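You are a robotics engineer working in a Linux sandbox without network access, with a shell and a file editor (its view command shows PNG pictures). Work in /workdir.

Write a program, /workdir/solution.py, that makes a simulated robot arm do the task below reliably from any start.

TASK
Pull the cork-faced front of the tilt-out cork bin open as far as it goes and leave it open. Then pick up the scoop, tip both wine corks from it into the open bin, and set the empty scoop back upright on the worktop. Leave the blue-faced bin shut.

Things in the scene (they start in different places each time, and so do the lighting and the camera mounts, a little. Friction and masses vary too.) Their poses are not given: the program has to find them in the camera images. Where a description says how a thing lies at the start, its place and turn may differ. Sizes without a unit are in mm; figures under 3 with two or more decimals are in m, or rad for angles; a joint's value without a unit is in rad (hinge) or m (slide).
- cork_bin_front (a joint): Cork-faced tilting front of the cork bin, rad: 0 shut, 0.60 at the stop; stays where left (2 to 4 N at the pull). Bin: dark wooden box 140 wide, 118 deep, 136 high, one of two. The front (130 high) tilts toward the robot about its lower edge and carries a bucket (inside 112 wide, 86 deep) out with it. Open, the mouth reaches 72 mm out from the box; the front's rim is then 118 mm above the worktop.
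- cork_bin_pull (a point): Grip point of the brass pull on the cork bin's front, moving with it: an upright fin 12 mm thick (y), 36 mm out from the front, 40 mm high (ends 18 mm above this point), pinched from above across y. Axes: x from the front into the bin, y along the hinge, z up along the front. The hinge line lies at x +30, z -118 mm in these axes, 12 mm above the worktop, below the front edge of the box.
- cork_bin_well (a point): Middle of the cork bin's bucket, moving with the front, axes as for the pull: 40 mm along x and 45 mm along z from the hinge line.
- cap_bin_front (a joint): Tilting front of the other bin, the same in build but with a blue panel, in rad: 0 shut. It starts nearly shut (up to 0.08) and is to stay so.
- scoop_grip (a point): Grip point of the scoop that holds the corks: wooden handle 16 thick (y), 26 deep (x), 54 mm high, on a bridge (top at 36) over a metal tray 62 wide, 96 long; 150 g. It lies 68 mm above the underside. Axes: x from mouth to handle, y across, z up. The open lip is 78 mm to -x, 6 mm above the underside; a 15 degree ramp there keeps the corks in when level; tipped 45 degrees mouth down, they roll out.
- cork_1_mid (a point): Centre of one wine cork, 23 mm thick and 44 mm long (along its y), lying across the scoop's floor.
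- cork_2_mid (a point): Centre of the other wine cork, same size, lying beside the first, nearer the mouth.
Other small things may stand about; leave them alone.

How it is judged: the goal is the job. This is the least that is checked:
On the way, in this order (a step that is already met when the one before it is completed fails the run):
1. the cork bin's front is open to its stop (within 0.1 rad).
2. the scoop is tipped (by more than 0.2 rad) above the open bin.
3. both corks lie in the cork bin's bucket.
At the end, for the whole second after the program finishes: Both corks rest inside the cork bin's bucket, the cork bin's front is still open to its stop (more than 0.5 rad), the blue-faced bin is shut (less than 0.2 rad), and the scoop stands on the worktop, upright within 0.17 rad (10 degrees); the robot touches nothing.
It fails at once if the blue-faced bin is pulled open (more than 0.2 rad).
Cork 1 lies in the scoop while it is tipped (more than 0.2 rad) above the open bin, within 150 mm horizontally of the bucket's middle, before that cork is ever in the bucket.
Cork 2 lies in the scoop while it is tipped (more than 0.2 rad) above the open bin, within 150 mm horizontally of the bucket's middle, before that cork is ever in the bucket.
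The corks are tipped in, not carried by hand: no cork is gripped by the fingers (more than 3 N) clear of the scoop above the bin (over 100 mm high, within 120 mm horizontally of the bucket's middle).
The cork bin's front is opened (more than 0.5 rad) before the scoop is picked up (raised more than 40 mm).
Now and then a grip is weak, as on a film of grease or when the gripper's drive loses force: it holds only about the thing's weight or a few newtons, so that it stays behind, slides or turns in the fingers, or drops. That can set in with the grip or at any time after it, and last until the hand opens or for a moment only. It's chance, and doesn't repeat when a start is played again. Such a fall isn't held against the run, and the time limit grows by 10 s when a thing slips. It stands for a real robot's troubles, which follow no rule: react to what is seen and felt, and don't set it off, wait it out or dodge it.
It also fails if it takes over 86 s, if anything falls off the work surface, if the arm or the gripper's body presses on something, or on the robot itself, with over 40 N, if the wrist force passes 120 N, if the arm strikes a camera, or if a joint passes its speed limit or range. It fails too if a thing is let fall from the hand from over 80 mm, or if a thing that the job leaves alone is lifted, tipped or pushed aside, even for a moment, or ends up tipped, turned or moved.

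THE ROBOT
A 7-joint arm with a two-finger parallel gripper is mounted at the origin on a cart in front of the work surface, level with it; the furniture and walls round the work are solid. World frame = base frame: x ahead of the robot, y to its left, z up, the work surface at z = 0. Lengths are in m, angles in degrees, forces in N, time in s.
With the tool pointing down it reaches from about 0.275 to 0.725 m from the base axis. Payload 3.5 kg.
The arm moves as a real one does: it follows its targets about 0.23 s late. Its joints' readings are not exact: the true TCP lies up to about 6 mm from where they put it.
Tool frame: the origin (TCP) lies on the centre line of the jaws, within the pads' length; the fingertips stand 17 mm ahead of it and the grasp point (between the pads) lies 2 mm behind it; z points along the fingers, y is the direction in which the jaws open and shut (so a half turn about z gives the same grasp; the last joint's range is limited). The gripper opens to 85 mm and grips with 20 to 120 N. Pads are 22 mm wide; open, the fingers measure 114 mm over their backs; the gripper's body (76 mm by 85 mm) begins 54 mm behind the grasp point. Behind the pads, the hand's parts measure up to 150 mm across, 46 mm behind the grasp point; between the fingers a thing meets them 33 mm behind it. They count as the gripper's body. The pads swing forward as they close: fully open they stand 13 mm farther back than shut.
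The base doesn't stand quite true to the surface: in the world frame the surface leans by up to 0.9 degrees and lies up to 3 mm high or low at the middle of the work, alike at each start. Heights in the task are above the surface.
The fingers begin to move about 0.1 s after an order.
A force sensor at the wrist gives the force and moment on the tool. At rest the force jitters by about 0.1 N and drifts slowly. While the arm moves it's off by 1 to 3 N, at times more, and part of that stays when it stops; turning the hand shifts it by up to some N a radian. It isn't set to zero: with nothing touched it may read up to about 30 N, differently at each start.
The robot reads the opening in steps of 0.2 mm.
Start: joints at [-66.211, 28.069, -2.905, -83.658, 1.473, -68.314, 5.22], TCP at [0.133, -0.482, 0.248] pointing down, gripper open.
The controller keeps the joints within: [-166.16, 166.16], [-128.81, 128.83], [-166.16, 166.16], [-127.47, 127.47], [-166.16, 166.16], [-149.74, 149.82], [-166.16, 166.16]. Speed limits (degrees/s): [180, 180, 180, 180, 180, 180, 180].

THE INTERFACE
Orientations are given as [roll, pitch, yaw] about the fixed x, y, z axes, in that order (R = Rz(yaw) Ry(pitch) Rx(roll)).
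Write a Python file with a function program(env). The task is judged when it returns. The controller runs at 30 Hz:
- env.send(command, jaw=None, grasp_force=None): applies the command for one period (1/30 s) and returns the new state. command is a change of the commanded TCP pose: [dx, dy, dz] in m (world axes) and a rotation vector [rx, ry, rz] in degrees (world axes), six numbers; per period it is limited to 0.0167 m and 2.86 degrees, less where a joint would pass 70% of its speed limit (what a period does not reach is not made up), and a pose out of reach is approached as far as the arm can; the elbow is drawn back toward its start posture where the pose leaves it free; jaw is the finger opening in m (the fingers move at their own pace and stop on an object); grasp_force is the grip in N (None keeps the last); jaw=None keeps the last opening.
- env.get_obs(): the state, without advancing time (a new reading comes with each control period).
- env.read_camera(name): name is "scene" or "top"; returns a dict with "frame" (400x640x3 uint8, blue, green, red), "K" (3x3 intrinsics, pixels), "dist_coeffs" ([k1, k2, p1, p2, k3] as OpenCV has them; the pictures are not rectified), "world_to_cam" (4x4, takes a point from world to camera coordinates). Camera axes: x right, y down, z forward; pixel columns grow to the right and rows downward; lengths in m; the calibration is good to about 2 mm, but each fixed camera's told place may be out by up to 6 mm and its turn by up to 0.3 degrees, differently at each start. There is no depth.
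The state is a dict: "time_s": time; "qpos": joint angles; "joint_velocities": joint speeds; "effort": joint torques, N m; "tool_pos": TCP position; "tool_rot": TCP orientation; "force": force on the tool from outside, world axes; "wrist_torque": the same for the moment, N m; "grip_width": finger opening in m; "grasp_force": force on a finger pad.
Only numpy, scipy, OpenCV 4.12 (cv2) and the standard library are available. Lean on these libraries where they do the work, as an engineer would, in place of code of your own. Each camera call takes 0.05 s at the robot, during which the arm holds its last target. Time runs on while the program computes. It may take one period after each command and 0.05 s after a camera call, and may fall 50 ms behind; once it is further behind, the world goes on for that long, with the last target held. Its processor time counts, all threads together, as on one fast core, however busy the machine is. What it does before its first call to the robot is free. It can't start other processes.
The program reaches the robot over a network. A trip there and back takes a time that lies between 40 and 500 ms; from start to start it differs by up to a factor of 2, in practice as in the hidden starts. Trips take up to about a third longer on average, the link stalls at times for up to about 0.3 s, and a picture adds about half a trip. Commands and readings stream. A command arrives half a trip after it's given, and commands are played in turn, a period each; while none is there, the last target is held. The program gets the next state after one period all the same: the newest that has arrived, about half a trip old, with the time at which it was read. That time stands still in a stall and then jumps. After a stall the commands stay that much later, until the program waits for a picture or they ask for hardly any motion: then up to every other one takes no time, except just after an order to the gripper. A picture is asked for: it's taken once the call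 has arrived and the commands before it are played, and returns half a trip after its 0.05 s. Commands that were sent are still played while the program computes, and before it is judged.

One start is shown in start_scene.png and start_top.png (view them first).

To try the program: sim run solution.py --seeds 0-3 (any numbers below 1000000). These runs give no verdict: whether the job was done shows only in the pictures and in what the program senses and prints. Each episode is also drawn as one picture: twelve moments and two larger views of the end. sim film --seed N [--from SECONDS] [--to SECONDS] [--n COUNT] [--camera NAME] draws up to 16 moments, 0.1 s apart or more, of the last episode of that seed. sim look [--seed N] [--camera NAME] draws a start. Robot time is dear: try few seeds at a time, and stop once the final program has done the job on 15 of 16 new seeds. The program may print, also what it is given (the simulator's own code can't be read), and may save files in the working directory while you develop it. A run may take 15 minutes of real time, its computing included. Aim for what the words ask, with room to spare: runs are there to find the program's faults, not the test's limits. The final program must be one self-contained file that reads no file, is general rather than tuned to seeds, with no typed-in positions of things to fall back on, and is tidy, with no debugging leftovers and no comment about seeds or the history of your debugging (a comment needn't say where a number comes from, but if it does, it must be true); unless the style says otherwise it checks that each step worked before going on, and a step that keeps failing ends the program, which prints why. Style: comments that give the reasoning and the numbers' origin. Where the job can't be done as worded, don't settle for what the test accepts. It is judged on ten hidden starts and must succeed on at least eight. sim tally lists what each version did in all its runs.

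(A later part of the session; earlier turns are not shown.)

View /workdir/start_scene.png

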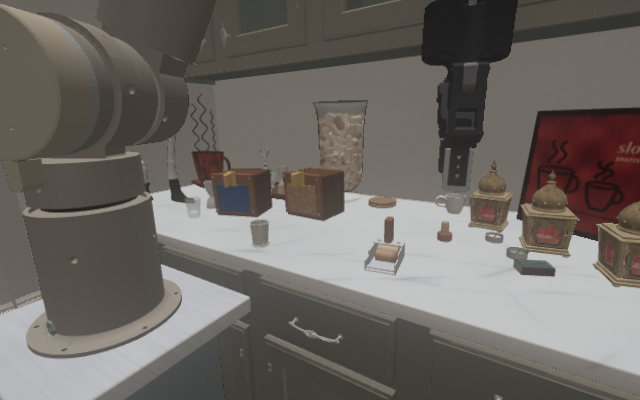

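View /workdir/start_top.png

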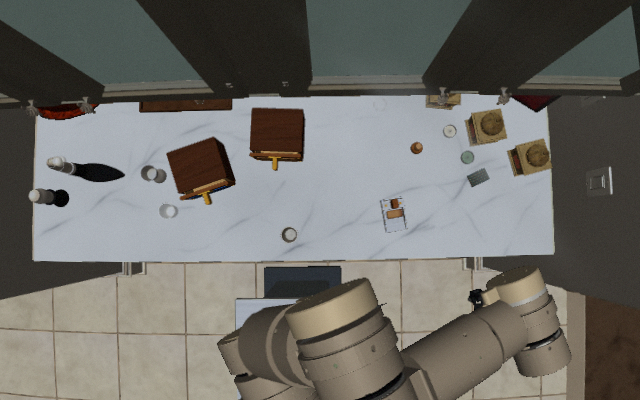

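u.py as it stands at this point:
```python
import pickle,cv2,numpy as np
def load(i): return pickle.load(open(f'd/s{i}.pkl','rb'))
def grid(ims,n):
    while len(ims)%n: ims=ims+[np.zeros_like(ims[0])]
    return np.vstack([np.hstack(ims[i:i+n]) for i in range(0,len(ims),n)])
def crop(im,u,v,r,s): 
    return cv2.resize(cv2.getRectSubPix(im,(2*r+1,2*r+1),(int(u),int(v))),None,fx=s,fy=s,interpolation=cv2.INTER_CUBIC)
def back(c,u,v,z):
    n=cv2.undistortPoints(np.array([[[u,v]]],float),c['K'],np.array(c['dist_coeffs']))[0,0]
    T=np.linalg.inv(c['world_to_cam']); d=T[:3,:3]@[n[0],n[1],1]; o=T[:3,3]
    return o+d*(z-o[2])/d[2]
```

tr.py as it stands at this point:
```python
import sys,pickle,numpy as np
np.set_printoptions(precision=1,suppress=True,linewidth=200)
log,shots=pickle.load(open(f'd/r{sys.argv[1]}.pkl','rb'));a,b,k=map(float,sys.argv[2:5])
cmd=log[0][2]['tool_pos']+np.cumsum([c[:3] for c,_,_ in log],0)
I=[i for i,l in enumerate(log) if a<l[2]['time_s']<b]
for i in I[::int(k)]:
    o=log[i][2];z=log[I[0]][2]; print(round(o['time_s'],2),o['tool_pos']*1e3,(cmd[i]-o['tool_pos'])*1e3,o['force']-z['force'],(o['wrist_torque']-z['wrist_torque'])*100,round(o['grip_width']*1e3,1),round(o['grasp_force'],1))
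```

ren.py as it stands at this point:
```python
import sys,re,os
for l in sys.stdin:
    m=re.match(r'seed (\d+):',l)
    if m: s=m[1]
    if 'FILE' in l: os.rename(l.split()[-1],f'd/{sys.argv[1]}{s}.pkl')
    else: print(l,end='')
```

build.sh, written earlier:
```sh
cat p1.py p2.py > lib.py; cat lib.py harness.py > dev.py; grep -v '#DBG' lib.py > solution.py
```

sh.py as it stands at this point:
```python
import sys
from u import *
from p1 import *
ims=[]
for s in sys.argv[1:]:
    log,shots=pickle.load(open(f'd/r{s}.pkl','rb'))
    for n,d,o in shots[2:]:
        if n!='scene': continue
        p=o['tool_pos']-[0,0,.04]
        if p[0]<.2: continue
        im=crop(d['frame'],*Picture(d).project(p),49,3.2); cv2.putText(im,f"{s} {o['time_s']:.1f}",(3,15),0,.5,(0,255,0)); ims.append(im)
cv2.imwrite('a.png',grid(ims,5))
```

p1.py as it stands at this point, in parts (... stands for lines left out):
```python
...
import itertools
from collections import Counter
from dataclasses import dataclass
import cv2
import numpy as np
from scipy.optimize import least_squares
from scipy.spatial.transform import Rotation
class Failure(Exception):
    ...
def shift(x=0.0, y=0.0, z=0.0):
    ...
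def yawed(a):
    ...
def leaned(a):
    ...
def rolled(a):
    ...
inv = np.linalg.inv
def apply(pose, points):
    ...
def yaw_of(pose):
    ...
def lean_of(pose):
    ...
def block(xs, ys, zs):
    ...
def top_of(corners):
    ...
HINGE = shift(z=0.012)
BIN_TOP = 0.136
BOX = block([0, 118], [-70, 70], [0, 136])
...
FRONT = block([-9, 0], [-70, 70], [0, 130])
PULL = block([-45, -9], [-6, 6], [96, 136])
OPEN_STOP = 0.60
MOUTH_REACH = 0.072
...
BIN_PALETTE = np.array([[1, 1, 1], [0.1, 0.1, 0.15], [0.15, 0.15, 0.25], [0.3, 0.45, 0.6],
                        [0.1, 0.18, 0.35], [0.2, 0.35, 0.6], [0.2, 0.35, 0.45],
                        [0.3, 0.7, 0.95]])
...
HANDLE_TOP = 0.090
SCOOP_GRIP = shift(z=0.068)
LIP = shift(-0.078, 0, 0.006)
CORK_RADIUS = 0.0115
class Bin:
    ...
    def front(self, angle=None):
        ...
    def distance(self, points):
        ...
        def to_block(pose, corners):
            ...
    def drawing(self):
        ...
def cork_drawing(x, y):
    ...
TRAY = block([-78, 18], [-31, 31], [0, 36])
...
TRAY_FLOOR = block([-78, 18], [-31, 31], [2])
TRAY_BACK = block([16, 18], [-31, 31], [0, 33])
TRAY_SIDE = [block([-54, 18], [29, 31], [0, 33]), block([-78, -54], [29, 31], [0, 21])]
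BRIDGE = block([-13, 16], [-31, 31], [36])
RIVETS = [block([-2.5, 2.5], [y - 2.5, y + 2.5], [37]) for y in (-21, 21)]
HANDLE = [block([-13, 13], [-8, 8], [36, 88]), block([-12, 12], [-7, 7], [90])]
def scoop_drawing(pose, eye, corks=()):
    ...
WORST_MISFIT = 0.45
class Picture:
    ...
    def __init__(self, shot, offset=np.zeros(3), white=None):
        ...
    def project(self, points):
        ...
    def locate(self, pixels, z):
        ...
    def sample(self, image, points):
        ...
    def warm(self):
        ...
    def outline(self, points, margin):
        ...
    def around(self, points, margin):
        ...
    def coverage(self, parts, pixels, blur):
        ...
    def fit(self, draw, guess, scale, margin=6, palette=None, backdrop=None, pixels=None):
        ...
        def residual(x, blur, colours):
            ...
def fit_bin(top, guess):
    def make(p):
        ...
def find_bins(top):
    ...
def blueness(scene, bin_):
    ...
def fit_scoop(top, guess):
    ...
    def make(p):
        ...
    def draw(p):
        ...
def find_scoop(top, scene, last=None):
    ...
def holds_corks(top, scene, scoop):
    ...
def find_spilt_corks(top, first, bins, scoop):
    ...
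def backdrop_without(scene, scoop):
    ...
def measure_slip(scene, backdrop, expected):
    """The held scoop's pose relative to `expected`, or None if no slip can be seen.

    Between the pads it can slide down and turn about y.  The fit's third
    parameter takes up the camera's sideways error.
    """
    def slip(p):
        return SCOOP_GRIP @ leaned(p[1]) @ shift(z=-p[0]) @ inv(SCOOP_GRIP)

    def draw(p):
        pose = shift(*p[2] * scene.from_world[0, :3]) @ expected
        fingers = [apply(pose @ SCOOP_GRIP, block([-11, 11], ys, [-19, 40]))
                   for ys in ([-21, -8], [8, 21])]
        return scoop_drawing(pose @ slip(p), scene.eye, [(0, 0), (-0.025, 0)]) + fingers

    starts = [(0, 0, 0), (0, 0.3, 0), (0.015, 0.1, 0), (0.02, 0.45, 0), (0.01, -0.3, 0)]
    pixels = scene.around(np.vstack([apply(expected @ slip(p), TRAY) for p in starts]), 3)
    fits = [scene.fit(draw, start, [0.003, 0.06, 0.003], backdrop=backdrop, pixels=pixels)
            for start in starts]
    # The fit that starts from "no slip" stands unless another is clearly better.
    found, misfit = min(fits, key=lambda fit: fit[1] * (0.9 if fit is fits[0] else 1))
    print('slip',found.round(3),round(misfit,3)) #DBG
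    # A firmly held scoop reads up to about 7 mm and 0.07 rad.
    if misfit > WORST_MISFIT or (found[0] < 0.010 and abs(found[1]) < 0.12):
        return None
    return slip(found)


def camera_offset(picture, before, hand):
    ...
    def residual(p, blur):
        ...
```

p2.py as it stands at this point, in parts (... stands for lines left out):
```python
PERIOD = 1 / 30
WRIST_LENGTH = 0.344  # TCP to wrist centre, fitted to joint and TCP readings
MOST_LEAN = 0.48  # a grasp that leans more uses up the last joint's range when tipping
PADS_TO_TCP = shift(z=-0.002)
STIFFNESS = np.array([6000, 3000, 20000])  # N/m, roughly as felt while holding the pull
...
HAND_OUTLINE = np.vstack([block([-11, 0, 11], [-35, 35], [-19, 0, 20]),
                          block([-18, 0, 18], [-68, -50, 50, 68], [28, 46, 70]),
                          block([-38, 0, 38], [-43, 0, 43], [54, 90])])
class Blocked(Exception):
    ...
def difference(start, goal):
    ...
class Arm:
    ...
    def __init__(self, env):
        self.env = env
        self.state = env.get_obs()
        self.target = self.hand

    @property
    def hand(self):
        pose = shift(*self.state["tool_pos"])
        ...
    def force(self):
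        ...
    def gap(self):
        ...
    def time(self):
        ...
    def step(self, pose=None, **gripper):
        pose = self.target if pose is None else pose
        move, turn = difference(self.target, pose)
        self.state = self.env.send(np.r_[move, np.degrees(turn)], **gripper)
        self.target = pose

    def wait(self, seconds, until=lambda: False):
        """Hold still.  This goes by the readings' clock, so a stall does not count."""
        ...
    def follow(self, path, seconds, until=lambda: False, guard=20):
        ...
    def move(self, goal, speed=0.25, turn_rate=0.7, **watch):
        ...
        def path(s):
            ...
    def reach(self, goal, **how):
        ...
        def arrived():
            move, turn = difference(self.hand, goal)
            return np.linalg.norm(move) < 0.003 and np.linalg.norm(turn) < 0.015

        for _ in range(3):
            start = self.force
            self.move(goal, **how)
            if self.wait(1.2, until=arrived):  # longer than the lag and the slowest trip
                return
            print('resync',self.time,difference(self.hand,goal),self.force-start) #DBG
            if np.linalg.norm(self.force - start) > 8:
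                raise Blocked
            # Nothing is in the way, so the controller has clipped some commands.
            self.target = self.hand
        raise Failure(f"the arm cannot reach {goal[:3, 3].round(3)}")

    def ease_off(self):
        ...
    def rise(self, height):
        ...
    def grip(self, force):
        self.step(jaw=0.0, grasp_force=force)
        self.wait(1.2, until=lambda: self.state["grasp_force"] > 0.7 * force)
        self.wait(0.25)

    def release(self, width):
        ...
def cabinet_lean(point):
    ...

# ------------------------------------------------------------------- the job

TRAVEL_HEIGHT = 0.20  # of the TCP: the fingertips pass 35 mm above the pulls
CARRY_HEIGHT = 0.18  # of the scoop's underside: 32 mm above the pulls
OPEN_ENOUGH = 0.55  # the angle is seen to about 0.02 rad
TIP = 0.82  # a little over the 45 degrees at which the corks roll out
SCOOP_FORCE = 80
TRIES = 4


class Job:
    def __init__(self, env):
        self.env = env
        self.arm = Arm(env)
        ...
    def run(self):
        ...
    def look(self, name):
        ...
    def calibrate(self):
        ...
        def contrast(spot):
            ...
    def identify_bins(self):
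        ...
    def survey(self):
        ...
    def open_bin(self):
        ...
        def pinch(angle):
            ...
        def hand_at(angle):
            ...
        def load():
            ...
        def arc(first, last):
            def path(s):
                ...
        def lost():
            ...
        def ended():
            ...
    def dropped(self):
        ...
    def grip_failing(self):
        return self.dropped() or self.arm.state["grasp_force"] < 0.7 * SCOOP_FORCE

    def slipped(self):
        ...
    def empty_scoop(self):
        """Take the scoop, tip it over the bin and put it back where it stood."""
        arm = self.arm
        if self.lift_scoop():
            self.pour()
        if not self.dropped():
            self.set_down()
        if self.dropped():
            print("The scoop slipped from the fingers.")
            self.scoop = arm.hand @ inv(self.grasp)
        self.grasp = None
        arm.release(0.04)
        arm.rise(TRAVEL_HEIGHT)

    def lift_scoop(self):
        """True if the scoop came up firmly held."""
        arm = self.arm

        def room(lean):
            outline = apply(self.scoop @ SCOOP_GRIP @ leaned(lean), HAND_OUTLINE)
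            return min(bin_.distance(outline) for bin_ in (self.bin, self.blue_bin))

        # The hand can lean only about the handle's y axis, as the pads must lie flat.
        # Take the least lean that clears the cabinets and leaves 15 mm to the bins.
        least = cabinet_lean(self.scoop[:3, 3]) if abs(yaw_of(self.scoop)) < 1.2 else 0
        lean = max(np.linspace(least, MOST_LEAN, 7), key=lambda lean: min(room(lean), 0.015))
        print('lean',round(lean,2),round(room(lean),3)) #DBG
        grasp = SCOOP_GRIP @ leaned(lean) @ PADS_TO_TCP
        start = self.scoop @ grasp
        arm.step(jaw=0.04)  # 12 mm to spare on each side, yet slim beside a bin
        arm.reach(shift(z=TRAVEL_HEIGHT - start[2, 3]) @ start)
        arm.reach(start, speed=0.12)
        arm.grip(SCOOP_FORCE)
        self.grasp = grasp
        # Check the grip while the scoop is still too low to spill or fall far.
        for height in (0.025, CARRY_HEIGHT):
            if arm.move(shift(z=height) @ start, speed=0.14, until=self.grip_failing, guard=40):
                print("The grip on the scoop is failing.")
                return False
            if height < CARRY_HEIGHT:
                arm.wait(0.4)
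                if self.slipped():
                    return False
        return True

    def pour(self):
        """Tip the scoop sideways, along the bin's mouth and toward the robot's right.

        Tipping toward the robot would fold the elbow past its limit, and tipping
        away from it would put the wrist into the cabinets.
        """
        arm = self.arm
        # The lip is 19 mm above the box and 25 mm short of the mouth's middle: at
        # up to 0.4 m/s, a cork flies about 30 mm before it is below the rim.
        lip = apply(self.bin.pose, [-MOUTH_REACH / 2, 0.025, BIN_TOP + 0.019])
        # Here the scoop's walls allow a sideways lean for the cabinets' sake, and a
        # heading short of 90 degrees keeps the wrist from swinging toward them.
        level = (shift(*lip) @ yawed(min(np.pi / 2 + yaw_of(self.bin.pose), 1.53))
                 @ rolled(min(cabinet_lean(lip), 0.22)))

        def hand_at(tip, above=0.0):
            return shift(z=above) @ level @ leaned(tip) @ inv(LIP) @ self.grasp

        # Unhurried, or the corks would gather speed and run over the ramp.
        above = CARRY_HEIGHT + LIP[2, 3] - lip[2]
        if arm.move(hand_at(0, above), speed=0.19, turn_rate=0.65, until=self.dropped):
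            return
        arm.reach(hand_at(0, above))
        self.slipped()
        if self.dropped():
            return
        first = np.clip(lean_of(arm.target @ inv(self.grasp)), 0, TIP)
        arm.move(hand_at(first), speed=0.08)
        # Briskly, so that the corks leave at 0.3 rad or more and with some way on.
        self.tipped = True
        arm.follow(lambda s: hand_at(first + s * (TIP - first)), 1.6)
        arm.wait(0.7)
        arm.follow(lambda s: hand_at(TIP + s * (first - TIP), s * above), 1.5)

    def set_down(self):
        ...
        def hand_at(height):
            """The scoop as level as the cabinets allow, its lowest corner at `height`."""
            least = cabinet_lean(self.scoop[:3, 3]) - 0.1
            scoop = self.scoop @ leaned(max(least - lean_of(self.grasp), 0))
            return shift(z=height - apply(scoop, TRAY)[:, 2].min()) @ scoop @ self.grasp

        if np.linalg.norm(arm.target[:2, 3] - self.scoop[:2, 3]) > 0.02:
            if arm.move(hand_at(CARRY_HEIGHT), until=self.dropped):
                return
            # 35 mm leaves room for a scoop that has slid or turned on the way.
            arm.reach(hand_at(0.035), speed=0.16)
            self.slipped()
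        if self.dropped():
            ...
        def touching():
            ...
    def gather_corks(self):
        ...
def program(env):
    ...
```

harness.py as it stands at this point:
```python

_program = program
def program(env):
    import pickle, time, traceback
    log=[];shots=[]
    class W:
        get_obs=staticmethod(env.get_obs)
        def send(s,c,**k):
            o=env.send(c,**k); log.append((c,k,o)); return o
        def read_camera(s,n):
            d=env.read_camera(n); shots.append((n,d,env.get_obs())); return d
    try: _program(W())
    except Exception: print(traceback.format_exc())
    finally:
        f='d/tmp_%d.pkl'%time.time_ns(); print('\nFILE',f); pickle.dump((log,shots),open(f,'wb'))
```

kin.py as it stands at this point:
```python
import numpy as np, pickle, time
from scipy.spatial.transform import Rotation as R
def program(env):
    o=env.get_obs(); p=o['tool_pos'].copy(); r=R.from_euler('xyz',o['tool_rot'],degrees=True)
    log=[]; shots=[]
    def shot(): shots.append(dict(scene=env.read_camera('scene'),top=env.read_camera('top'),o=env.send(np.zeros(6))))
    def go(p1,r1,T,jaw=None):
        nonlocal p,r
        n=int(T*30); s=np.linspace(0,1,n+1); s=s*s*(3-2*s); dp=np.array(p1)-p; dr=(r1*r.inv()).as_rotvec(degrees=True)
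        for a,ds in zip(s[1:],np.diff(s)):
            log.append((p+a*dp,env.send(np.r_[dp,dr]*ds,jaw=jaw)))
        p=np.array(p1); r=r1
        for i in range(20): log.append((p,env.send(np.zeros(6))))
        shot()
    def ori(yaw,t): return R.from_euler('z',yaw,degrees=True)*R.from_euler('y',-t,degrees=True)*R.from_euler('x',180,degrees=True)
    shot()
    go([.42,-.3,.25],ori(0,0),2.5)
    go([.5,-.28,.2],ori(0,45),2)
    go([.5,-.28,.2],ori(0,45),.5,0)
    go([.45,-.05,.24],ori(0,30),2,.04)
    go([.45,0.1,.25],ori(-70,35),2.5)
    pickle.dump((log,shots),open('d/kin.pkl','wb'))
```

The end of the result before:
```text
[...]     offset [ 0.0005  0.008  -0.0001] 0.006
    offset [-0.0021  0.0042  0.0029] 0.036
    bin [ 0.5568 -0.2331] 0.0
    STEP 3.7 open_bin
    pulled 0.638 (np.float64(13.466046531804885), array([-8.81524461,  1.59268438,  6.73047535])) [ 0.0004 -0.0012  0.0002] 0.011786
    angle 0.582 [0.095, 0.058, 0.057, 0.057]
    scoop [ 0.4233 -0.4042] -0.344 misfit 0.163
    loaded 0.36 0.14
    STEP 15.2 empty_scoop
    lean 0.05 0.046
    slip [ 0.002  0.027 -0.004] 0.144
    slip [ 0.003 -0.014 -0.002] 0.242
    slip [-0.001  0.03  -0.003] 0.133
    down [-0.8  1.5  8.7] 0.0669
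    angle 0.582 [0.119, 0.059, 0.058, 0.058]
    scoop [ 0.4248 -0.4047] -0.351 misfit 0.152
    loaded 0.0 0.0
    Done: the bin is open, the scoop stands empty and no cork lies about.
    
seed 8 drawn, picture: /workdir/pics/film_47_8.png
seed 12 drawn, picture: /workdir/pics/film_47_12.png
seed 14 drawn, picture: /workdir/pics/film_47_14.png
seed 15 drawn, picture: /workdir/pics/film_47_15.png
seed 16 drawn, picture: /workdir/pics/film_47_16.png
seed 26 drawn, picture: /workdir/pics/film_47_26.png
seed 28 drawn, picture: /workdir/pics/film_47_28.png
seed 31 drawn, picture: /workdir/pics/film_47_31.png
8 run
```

```bash
cd /workdir; cat > fin.py <<'E'
import sys
from u import *
ims=[]
for s in sys.argv[1:]:
    log,shots=pickle.load(open(f'd/r{s}.pkl','rb'))
    f=[d for n,d,o in shots if n=='top'][-1]['frame'][95:275,140:480]
    im=cv2.resize(f,None,fx=1.55,fy=1.55,interpolation=cv2.INTER_CUBIC); cv2.putText(im,s,(3,20),0,.7,(0,0,255),2); ims.append(im)
    q=np.array([o['qpos'] for _,_,o in log]); print(s,'joint margin',(np.array([166,128.8,166,127.5,166,149.7,166])-abs(q).max(0)).round(),'min|q6|',abs(q[:,5]).min().round())
cv2.imwrite('b.png',grid(ims,3))
E
python3 fin.py 0 1 2 3 8 12 14 15 16 26 28 31; python3 sh.py 15 26 8; python3 tr.py 26 19 25 7; python3 tr.py 15 20 24.5 5
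```

View /workdir/b.png

View /workdir/a.png

```text
0 joint margin [100.  88. 144.   9. 110.  70.  52.] min|q6| 23.0
1 joint margin [100.  85. 143.   6. 123.  63.  36.] min|q6| 27.0
2 joint margin [100.  82. 145.   7. 116.  70.  39.] min|q6| 21.0
3 joint margin [100.  81. 145.   6. 123.  61.  37.] min|q6| 22.0
8 joint margin [ 91.  84. 142.   9. 109.  70.  53.] min|q6| 20.0
12 joint margin [100.  81. 143.   7. 128.  54.  36.] min|q6| 16.0
14 joint margin [100.  78. 145.   8. 130.  56.  36.] min|q6| 27.0
15 joint margin [100.  81. 142.  10. 116.  70.  42.] min|q6| 15.0
16 joint margin [100.  84. 144.   8. 121.  69.  33.] min|q6| 8.0
26 joint margin [100.  86. 143.   7. 118.  66.  36.] min|q6| 28.0
28 joint margin [ 84.  83. 134.  13. 105.  70.  50.] min|q6| 15.0
31 joint margin [100.  80. 140.  14. 127.  55.  35.] min|q6| 18.0
19.02 [ 380.4 -346.4  224.3] [ 50.5  28.5 -22. ] [0. 0. 0.] [0. 0. 0.] 40.0 0.0
19.25 [ 419.3 -323.8  208.3] [17.1  9.  -8.2] [ 0.2 -0.9 -0. ] [ 1.1  0.3 -0.3] 40.0 0.0
19.48 [ 432.5 -316.6  201.6] [ 3.8  1.8 -1.5] [-0.5 -0.5 -0.2] [-0.5  4.   1.3] 40.0 0.0
19.72 [ 434.5 -315.7  200.8] [ 1.8  0.9 -2.9] [-0.4 -0.8  0.2] [-1.9  5.4  1.2] 40.0 0.0
19.95 [ 435.3 -315.4  199.4] [  1.    0.5 -20.3] [-0.1 -0.9  0.6] [-1.9  4.2  2.5] 40.0 0.0
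20.18 [ 435.8 -314.9  185.7] [  0.5   0.1 -37.7] [ 0.1 -0.4  1.3] [-0.9  6.   1.3] 40.0 0.0
20.42 [ 435.6 -315.   158.2] [  0.8   0.1 -44.9] [-0.2 -1.   0.4] [-1.3  5.9  1.6] 40.0 0.0
20.65 [ 435.6 -314.9  124.5] [  0.8   0.  -41.1] [-0.1 -0.8  0.4] [-2.3  4.8 -0.1] 40.0 0.0
20.88 [ 435.4 -314.7   92.7] [  1.   -0.2 -25.6] [ 0.2 -0.6 -0. ] [-1.4  6.5 -0.6] 40.0 0.0
21.12 [ 435.1 -314.8   72.4] [ 1.2  0.  -6.3] [-0.4 -0.3  0.3] [-1.9  6.6  1.2] 40.0 0.0
21.35 [ 435.5 -315.2   67.5] [ 0.9  0.4 -1.5] [-0.6 -0.5  0.3] [-1.5  5.9  1.6] 40.0 0.0
21.58 [ 435.5 -315.    66.7] [ 0.8  0.2 -0.6] [-0.4 -0.7  0.2] [-2.6  5.2  2. ] 20.4 0.0
21.82 [ 435.8 -315.1   66.7] [ 0.5  0.2 -0.6] [-0.8  0.2  8.6] [ 9.7 -7.2  3.8] 15.1 78.8
22.05 [ 435.8 -315.1   66.7] [0.5 0.2 5.9] [-0.2  1.1 10.2] [ 19.2 -24.1   7.6] 15.1 79.3
22.28 [ 433.3 -313.8   67. ] [ 3.  -1.1 23.6] [-1.2 -0.2 -2.3] [ 4.5 16.5  0.5] 15.1 77.9
22.52 [ 435.3 -315.1   85.2] [1.1 0.3 5.9] [-0.6 -0.9 -0.6] [-3.1  6.5 -0.1] 15.1 77.9
22.93 [ 435.  -314.9   90.8] [1.3 0.  0.3] [-0.3 -0.8 -1.5] [-0.3  7.8  2.7] 15.1 77.9
23.59 [ 435.1 -315.    91.4] [ 1.2  0.2 12.3] [-0.2 -0.7 -1.6] [-0.7  8.   2.3] 15.1 77.9
23.82 [ 434.8 -314.8   99.7] [ 1.6 -0.  35.1] [-0.6 -0.3 -2. ] [-0.4 10.4  0.6] 15.1 77.9
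24.06 [ 435.3 -315.1  126.3] [ 1.   0.3 48.1] [-0.2 -0.9 -1.8] [0.6 7.6 0.2] 15.1 77.9
24.29 [ 435.5 -315.2  163.4] [ 0.9  0.4 49.2] [-0.6 -0.3 -0.7] [-0.1  9.4  0.8] 15.1 77.9
24.52 [ 435.5 -315.3  202. ] [ 0.8  0.5 37.4] [-0.6 -1.1 -1.7] [-0.6  7.   1.5] 15.1 77.9
24.76 [ 435.  -315.6  232.2] [ 1.4  1.4 13.9] [-1.  -1.1 -1.1] [0.8 9.1 2.1] 15.1 77.9
24.99 [ 435.3 -314.4  244.1] [ 0.9 11.2  1.9] [-0.1 -1.1 -1.3] [-2.4  5.7  3.2] 15.1 77.9
20.02 [ 384.7 -398.6  171.6] [  0.8   0.4 -43.6] [0. 0. 0.] [0. 0. 0.] 40.0 0.0
20.19 [ 384.6 -398.5  149.1] [  1.    0.4 -45.3] [ 0.   0.4 -0.2] [-3.  -0.3  1.2] 40.0 0.0
20.36 [ 384.5 -398.5  124.8] [  1.    0.4 -41.4] [ 0.1  0.8 -0.7] [-0.7  0.7 -0.4] 40.0 0.0
20.52 [ 384.4 -398.3  101.3] [  1.1   0.2 -31.6] [ 0.2  0.6 -0.1] [-1.1  0.1  0.7] 40.0 0.0
20.69 [ 384.3 -398.3   82.5] [  1.2   0.1 -16.4] [-0.1  0.4 -0.5] [-0.7 -1.2  0.4] 40.0 0.0
20.86 [ 384.3 -398.2   71. ] [ 1.3  0.1 -4.9] [ 0.1  0.5 -0.6] [-0.8 -0.4 -1. ] 40.0 0.0
21.02 [ 384.5 -398.6   67.7] [ 1.   0.4 -1.7] [-0.   0.3 -0.5] [-1.6 -0.8 -0.1] 40.0 0.0
21.19 [ 384.6 -398.6   66.9] [ 1.   0.4 -0.9] [ 0.1  0.1 -0.5] [-1.3 -0.9  0.7] 35.4 0.0
21.36 [ 384.7 -398.8   66.7] [ 0.8  0.7 -0.7] [ 1.8 -1.2 -1.3] [-19.2 -22.7  -1.2] 15.1 77.8
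21.52 [ 384.6 -398.8   66.5] [ 0.9  0.7 -0.4] [ 0.4  1.7 12.4] [ 47.5 -15.8  -0.1] 15.1 79.6
21.69 [ 384.6 -398.8   66.5] [0.9 0.7 1.4] [ 0.2  2.5 15.7] [ 67.4 -14.4  -1.7] 15.1 80.2
21.86 [ 384.6 -398.8   66.5] [ 0.9  0.7 15.2] [ 0.4  1.8 12.3] [ 48.7 -15.7   0.6] 15.1 80.0
22.02 [ 383.5 -397.3   69.4] [ 2.1 -0.9 21.6] [ 0.1  0.1 -2.6] [-1.2 -3.7 -0.9] 15.1 77.8
22.19 [ 383.4 -397.8   82.7] [ 2.1 -0.4  8.3] [-0.1 -0.4 -2. ] [-3.7 -2.4 -0.8] 15.1 77.8
22.36 [ 384.5 -398.5   89.7] [1.1 0.3 1.4] [ 0.5  0.2 -1.6] [-2.5 -1.6 -0.2] 15.6 42.4
23.09 [ 384.6 -398.6   91.4] [0.9 0.4 0.8] [ 0.1  0.3 -2.1] [-4.2 -2.5  0.9] 15.1 79.6
23.26 [ 384.6 -398.5   91.4] [ 0.9  0.4 12.2] [ 0.1  0.5 -2.3] [-4.8 -3.9 -0.1] 15.1 79.6
23.43 [ 383.5 -397.5   94.6] [ 2.  -0.6 30. ] [-0.1  0.5 -3. ] [-2.5 -0.5 -0.3] 15.1 79.6
23.59 [ 383.9 -398.   108.1] [ 1.6 -0.1 43.1] [ 0.3 -0.1 -2.2] [-2.9 -2.3 -0.3] 15.1 79.6
23.76 [ 384.4 -398.4  129.8] [ 1.2  0.2 50.3] [-0.4 -0.2 -2.2] [-3.7 -0.8  0.7] 15.1 79.6
23.93 [ 384.5 -398.5  156.3] [ 1.1  0.4 51.3] [ 0.5  0.5 -2.2] [-2.9 -1.6  0.1] 15.1 79.6
24.09 [ 384.5 -398.6  184.5] [ 1.   0.5 45.4] [ 0.2 -0.1 -2.4] [-3.7 -2.9  0. ] 15.1 79.6
24.26 [ 384.5 -398.7  210.9] [ 1.   0.6 32.6] [-0.1  0.1 -2.3] [-3.3 -1.2  1.1] 15.1 79.6
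24.43 [ 384.5 -398.8  231.8] [ 1.2  1.2 14.2] [ 0.2  0.8 -1.5] [-2.9 -1.2  0.9] 15.1 79.6
```

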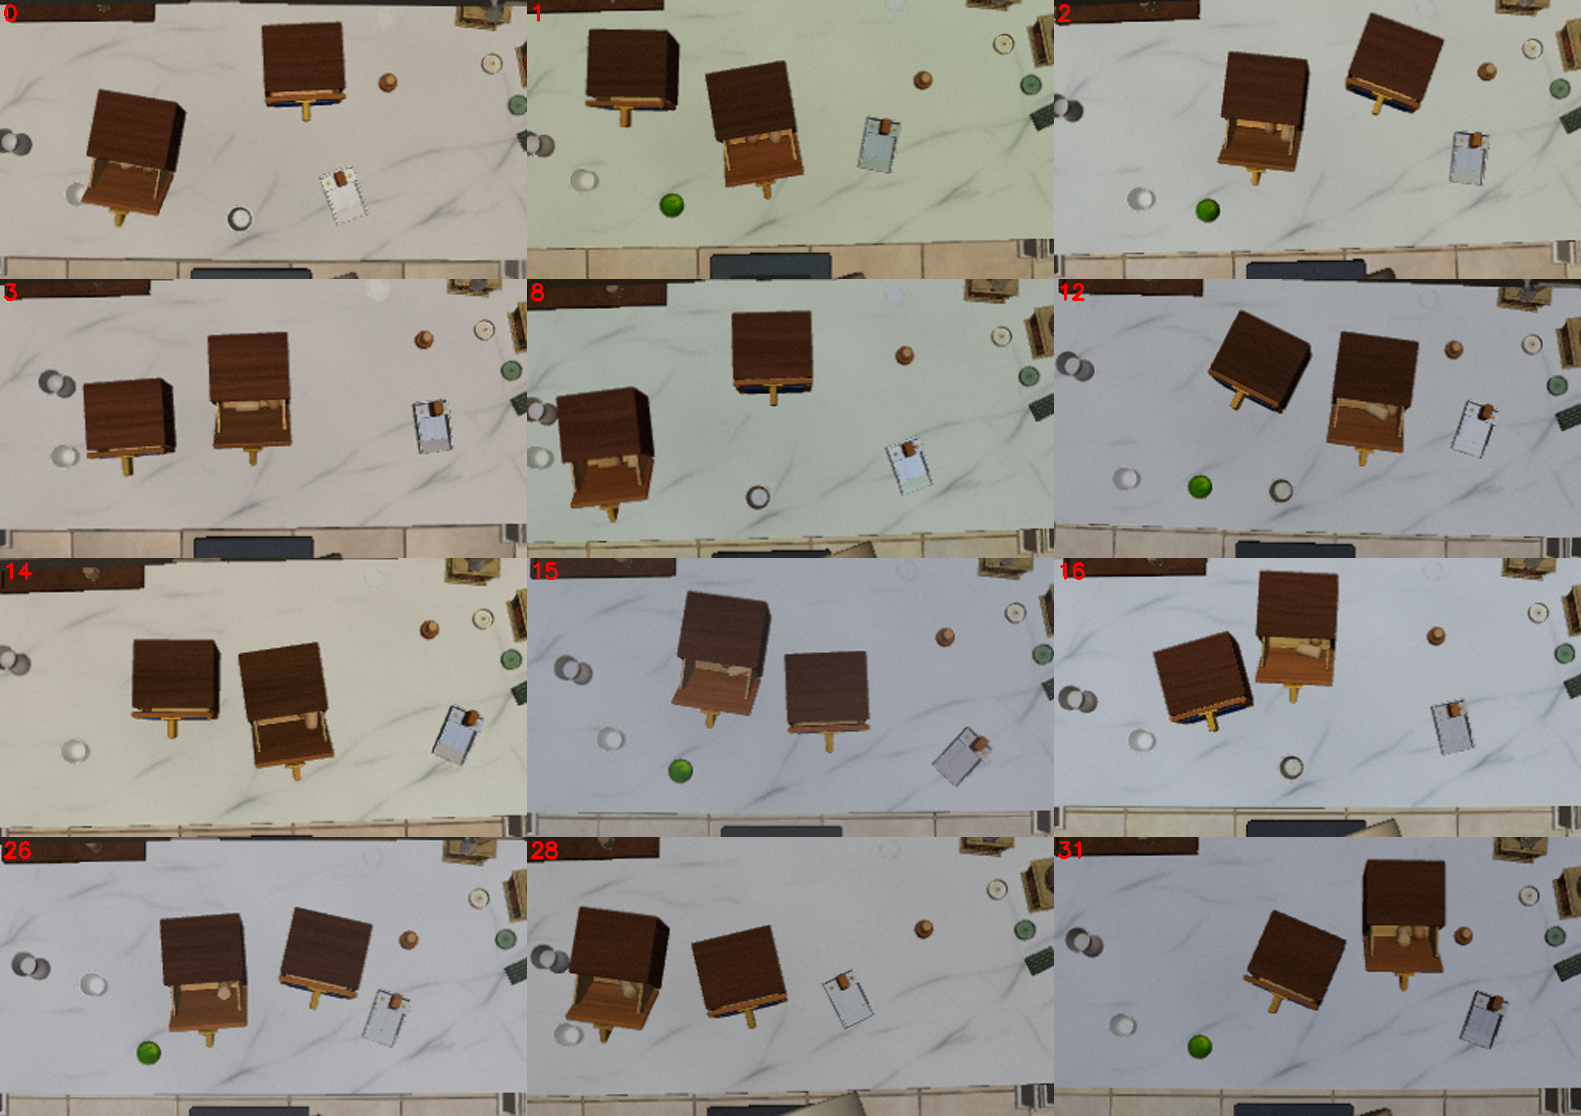

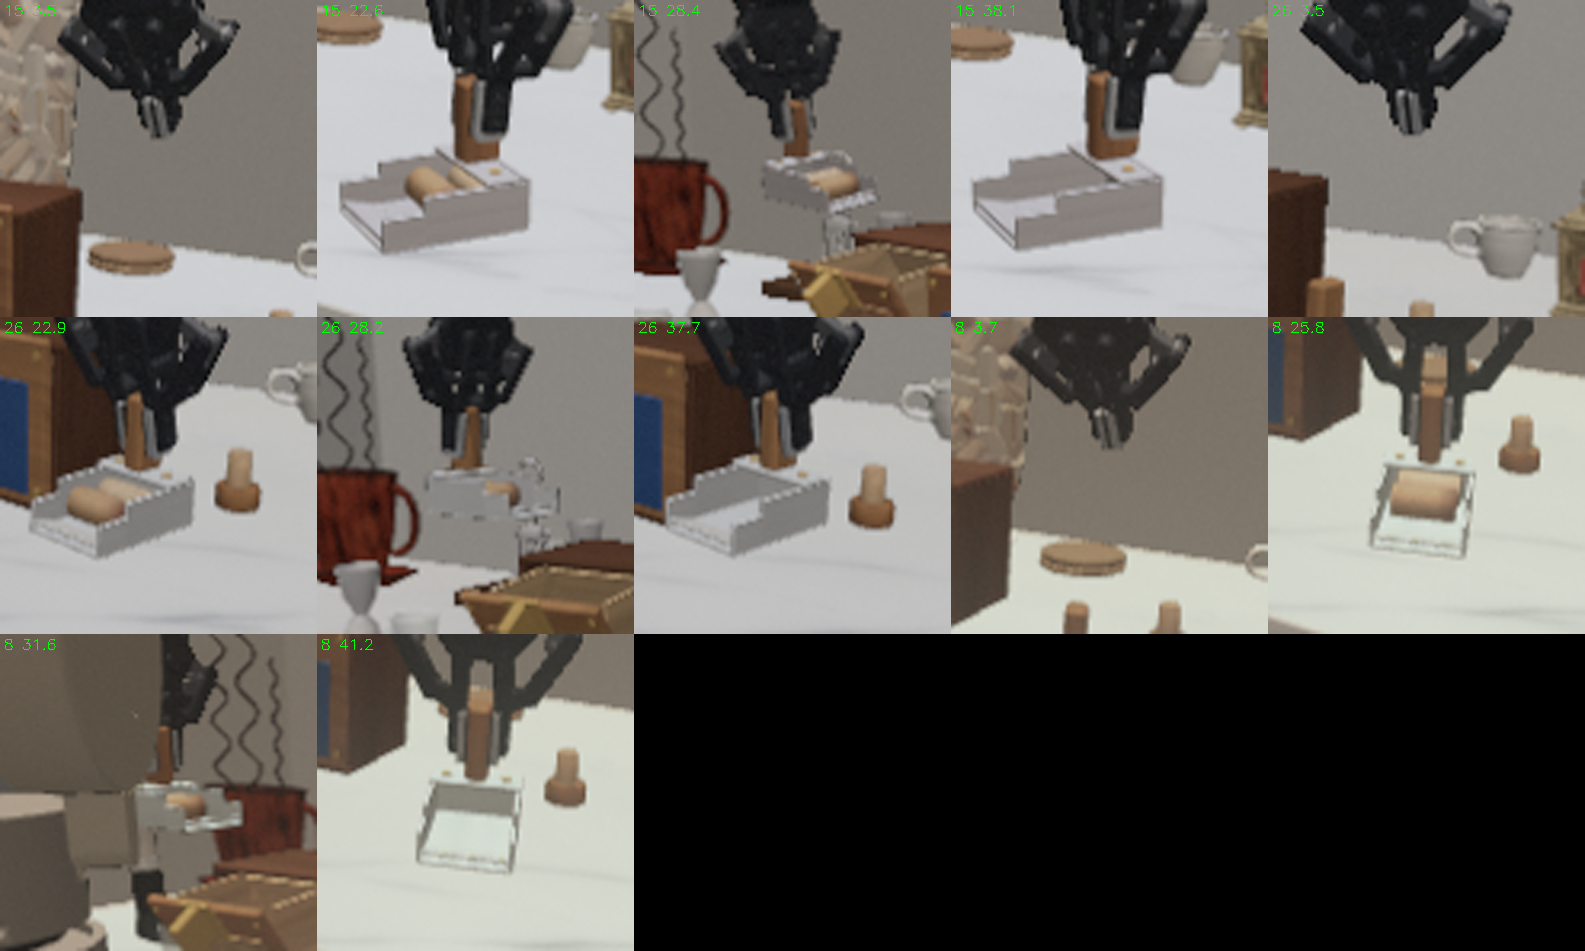

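```bash
cd /workdir; python3 - <<'E'
s=open('p1.py').read()
s=s.replace('''    fits = [scene.fit(draw, start,''','''    # The robot's shoulder can hide what lies within 0.13 m of the base axis.
    rays = (scene.locate(pixels, 0) - scene.eye)[:, :2]
    past_base = np.abs(rays @ [scene.eye[1], -scene.eye[0]]) / np.linalg.norm(rays, axis=1)
    if np.mean(past_base > 0.13) < 0.5:
        return None
    pixels = pixels[past_base > 0.13]
    fits = [scene.fit(draw, start,''')
s=s.replace('''    # A firmly held scoop reads up to about 7 mm and 0.07 rad.
    if misfit > WORST_MISFIT or (found[0] < 0.010 and abs(found[1]) < 0.12):''','''    # The lip of a firmly held scoop seems up to about 7 mm out of place.
    if misfit > WORST_MISFIT or abs((slip(found) @ LIP - LIP)[2, 3]) < 0.009:''')
open('p1.py','w').write(s)
s=open('p2.py').read()
s=s.replace('''        self.target = self.hand

    @property
    def hand''','''        self.target = self.hand
        self.weakest = 0.0  # the least pad force since the last grip

    @property
    def hand''')
s=s.replace('''        self.target = pose

''','''        self.target = pose
        self.weakest = min(self.weakest, self.state["grasp_force"])

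''')
s=s.replace('''        self.wait(0.25)
''','''        self.wait(0.25)
        self.weakest = self.state["grasp_force"]
''')
s=s.replace('''self.dropped() or self.arm.state["grasp_force"] < 0.7 * SCOOP_FORCE''','''self.dropped() or self.arm.weakest < WEAK_FORCE''')
s=s.replace("SCOOP_FORCE = 80\n","SCOOP_FORCE = 80  # N; the scoop's weight hangs ahead of the handle and would turn it\nWEAK_FORCE = 60  # N; a sound grip reads 77 or more\n")
a=s.index("        # Check the grip while");b=s.index("    def pour")
s=s[:a]+'''        # Check the grip 15 mm up: there the scoop cannot turn far enough to spill.
        if not (arm.move(shift(z=0.015) @ start, speed=0.1, until=self.grip_failing, guard=40)
                or arm.wait(0.35, until=self.grip_failing)):
            if self.slipped():
                return False
            arm.move(shift(z=CARRY_HEIGHT) @ start, speed=0.15, until=self.grip_failing)
        return not self.grip_failing()

'''+s[b:]
s=s.replace('''        if not self.dropped():
            self.set_down()''','''        if self.grip_failing():
            print("The grip on the scoop has weakened.")
        if not self.dropped():
            self.set_down()''')
s=s.replace('''        # Unhurried, or''','''        def turn_back():
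            """With a failing grip, make for whichever is nearer: its old place or the bin."""
            home, ahead = (np.linalg.norm((end - arm.target)[:2, 3])
                           for end in (self.scoop, hand_at(0)))
            return self.dropped() or (self.grip_failing() and home < ahead)

        # Unhurried, or''').replace("turn_rate=0.65, until=self.dropped)","turn_rate=0.65, until=turn_back)")
s=s.replace('''            # 35 mm leaves room for a scoop that has slid or turned on the way.
            arm.reach(hand_at(0.035), speed=0.16)
            self.slipped()
''','''        # Stopping 50 mm up leaves room for a scoop that has slid or turned on the way.
        if arm.target[2, 3] > hand_at(0.05)[2, 3]:
            arm.reach(hand_at(0.05), speed=0.18)
        # A grip that is still weak leaves no time for a look, and gives way on landing.
        if arm.target[2, 3] > hand_at(0.02)[2, 3] and arm.state["grasp_force"] > WEAK_FORCE:
            self.slipped()
''')
open('p2.py','w').write(s)
s=open('harness.py').read()
s=s.replace("            o=env.send(c,**k);","""            o=env.get_obs()
            if FAULT:
                kind,delay,dur,jaw=FAULT
                if 't0' not in st and o['grasp_force']>15 and abs(o['grip_width']-kind)<.0012: st['t0']=o['time_s']
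                if 't0' in st and 'a' not in st and o['time_s']>st['t0']+delay: st['a']=o['time_s']; k=dict(k,jaw=jaw); print('INJECT',o['time_s'],o['tool_pos'])
                elif 'a' in st and 'b' not in st and o['time_s']>st['a']+dur: st['b']=1; k=dict(k,jaw=0.0)
            o=env.send(c,**k);""").replace("log=[];","log=[];st={};")
open('harness.py','w').write(s+"FAULT=None\n")
E
sh build.sh
inj(){ (cat dev.py; echo "FAULT=$2") > inj$1.py; sim run inj$1.py --seeds $1 | python3 ren.py r; }
inj 9 "(.0118,1.6,.9,.03)"; inj 20 "(.0151,2.3,.3,.02)"; inj 21 "(.0151,3.3,.45,.0162)"
```

```text
seed 9: stopped at 86.00 s: out of time (86.0 s, 5.08 s of it while the program computed)
  peaks (forces smoothed over 0.04 s; joint_speed as a share of its limit): {'wrist_N': 27.26, 'joint_speed': 0.39}
  printed:
    offset [0.0006 0.0071 0.0002] 0.007
    offset [-0.0028  0.0051  0.0018] 0.022
    bin [ 0.4746 -0.0266] 0.02
    STEP 3.7 open_bin
    INJECT 8.7917 [ 0.41480113 -0.02897195  0.12027652]
    pulled 0.591 (np.float64(0.3177867108732254), array([-0.38518978, -0.06172845,  0.32728189])) [-0.0016  0.0034  0.0009] 0.000996
    The pull slipped from the fingers.
    angle 0.277 [0.044, 0.044, 0.044, 0.055]
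    scoop [ 0.5292 -0.4467] 0.207 misfit 0.138
    loaded 0.36 0.67
    STEP 14.2 open_bin
    pulled 0.64 (np.float64(15.405957512996906), array([-5.69966201,  1.99164178,  4.1740138 ])) [-0.0024  0.0031  0.0009] 0.011786
    angle 0.588 [0.086, 0.039, 0.038, 0.038]
    scoop [ 0.5294 -0.4467] 0.206 misfit 0.135
    loaded 0.36 0.67
    STEP 28.6 empty_scoop
    lean 0.38 0.285
    slip [ 0.004  0.106 -0.002] 0.167
    The scoop has moved in the fingers.
    down [ 0.2  0.5 -0.2] 0.0709
    angle 0.588 [0.086, 0.039, 0.037, 0.037]
    scoop [ 0.5233 -0.4491] 0.192 misfit 0.137
    loaded 0.39 0.67
    STEP 40.9 empty_scoop
    lean 0.36 0.287
    slip [ 0.004  0.134 -0.002] 0.184
    The scoop has moved in the fingers.
    down [-0.1 -0.  -0.1] 0.0732
    angle 0.588 [0.086, 0.039, 0.037, 0.037]
    scoop [ 0.5152 -0.4516] 0.18 misfit 0.137
    loaded 0.39 0.71
    STEP 53.2 empty_scoop
    lean 0.34 0.289
    slip [ 0.004  0.14  -0.002] 0.201
    The scoop has moved in the fingers.
    down [ 0.2 -0.1 -0. ] 0.0736
    angle 0.588 [0.085, 0.039, 0.037, 0.037]
    scoop [ 0.5062 -0.4542] 0.175 misfit 0.162
    loaded 0.39 0.57
    STEP 65.4 empty_scoop
    lean 0.31 0.29
    slip [ 0.004  0.064 -0.003] 0.223
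    slip [-0.001  0.024 -0.   ] 0.077
    slip [ 0.003  0.022 -0.001] 0.127
    
seed 9 drawn, picture: /workdir/pics/film_48_9.png
1 run
seed 20: ran (57.85 s, 4.33 s of it while the program computed)
  peaks (forces smoothed over 0.04 s; joint_speed as a share of its limit): {'wrist_N': 25.82, 'joint_speed': 0.42}
  printed:
    offset [-0.0035 -0.0001 -0.0002] 0.003
    offset [0.0008 0.0005 0.004 ] 0.029
    bin [ 0.5083 -0.0907] 0.016
    STEP 3.6 open_bin
    pulled 0.632 (np.float64(14.133849459164871), array([-8.2868416 ,  2.48181162,  6.38172323])) [0.0002 0.0036 0.0004] 0.011786
    angle 0.593 [0.061, 0.055, 0.055, 0.055]
    scoop [ 0.4762 -0.2872] -0.401 misfit 0.141
    loaded 0.36 0.0
    STEP 15.3 empty_scoop
    lean 0.17 0.059
    slip [ 0.002  0.019 -0.002] 0.144
    INJECT 23.0333 [ 0.47540343 -0.28761163  0.11236091]
    The grip on the scoop has weakened.
    The scoop slipped from the fingers.
    angle 0.593 [0.06, 0.055, 0.055, 0.055]
    scoop [ 0.4764 -0.2879] -0.422 misfit 0.185
    loaded 0.24 0.29
    STEP 27.3 empty_scoop
    lean 0.17 0.06
    slip [ 0.001  0.084 -0.003] 0.157
    slip [ 0.001  0.02  -0.003] 0.169
    slip [ 0.     0.013 -0.001] 0.074
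    down [-0.5  1.1  5.1] 0.0667
    angle 0.593 [0.067, 0.061, 0.061, 0.061]
    scoop [ 0.4748 -0.2897] -0.416 misfit 0.155
    loaded 0.0 0.0
    Done: the bin is open, the scoop stands empty and no cork lies about.
    
seed 20 drawn, picture: /workdir/pics/film_49_20.png
1 run
seed 21: ran (76.7 s, 4.98 s of it while the program computed)
  peaks (forces smoothed over 0.04 s; joint_speed as a share of its limit): {'wrist_N': 28.03, 'joint_speed': 0.47}
  printed:
    offset [0.0018 0.0112 0.0002] 0.005
    offset [0.0008 0.002  0.0069] 0.028
    bin [0.4275 0.1566] 0.06
    STEP 3.8 open_bin
    pulled 0.641 (np.float64(15.32345280716376), array([-5.80450132,  0.70930029,  4.4323283 ])) [-0.0004  0.0053  0.0005] 0.011786
    angle 0.595 [0.108, 0.033, 0.03, 0.03]
    scoop [ 0.4718 -0.3119] 0.045 misfit 0.129
    loaded 0.3 0.62
    STEP 18.4 empty_scoop
    lean 0.16 0.125
    slip [ 0.003  0.037 -0.003] 0.134
    INJECT 27.2167 [ 0.47078427 -0.31114497  0.24431064]
    The grip on the scoop has weakened.
    The scoop slipped from the fingers.
    angle 0.596 [0.112, 0.033, 0.03, 0.03]
    scoop [ 0.4665 -0.2797] 0.194 misfit 0.128
    loaded 0.42 0.57
    STEP 32.2 empty_scoop
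    lean 0.14 0.095
    slip [ 0.003  0.037 -0.002] 0.164
    The grip on the scoop has weakened.
    down [0.4 0.3 5.4] 0.0681
    angle 0.595 [0.113, 0.033, 0.03, 0.03]
    scoop [ 0.4692 -0.28  ] 0.18 misfit 0.155
    loaded 0.76 0.0
    STEP 46.8 empty_scoop
    lean 0.15 0.095
    slip [ 0.     0.075 -0.002] 0.195
    slip [ 0.     0.018 -0.001] 0.089
    slip [ 0.001  0.046 -0.002] 0.159
    down [ 0.4 -0.2  0.1] 0.0665
    angle 0.596 [0.119, 0.039, 0.036, 0.036]
    scoop [ 0.4692 -0.2808] 0.166 misfit 0.145
    loaded 0.0 0.0
    Done: the bin is open, the scoop stands empty and no cork lies about.
    
seed 21 drawn, picture: /workdir/pics/film_50_21.png
1 run
```

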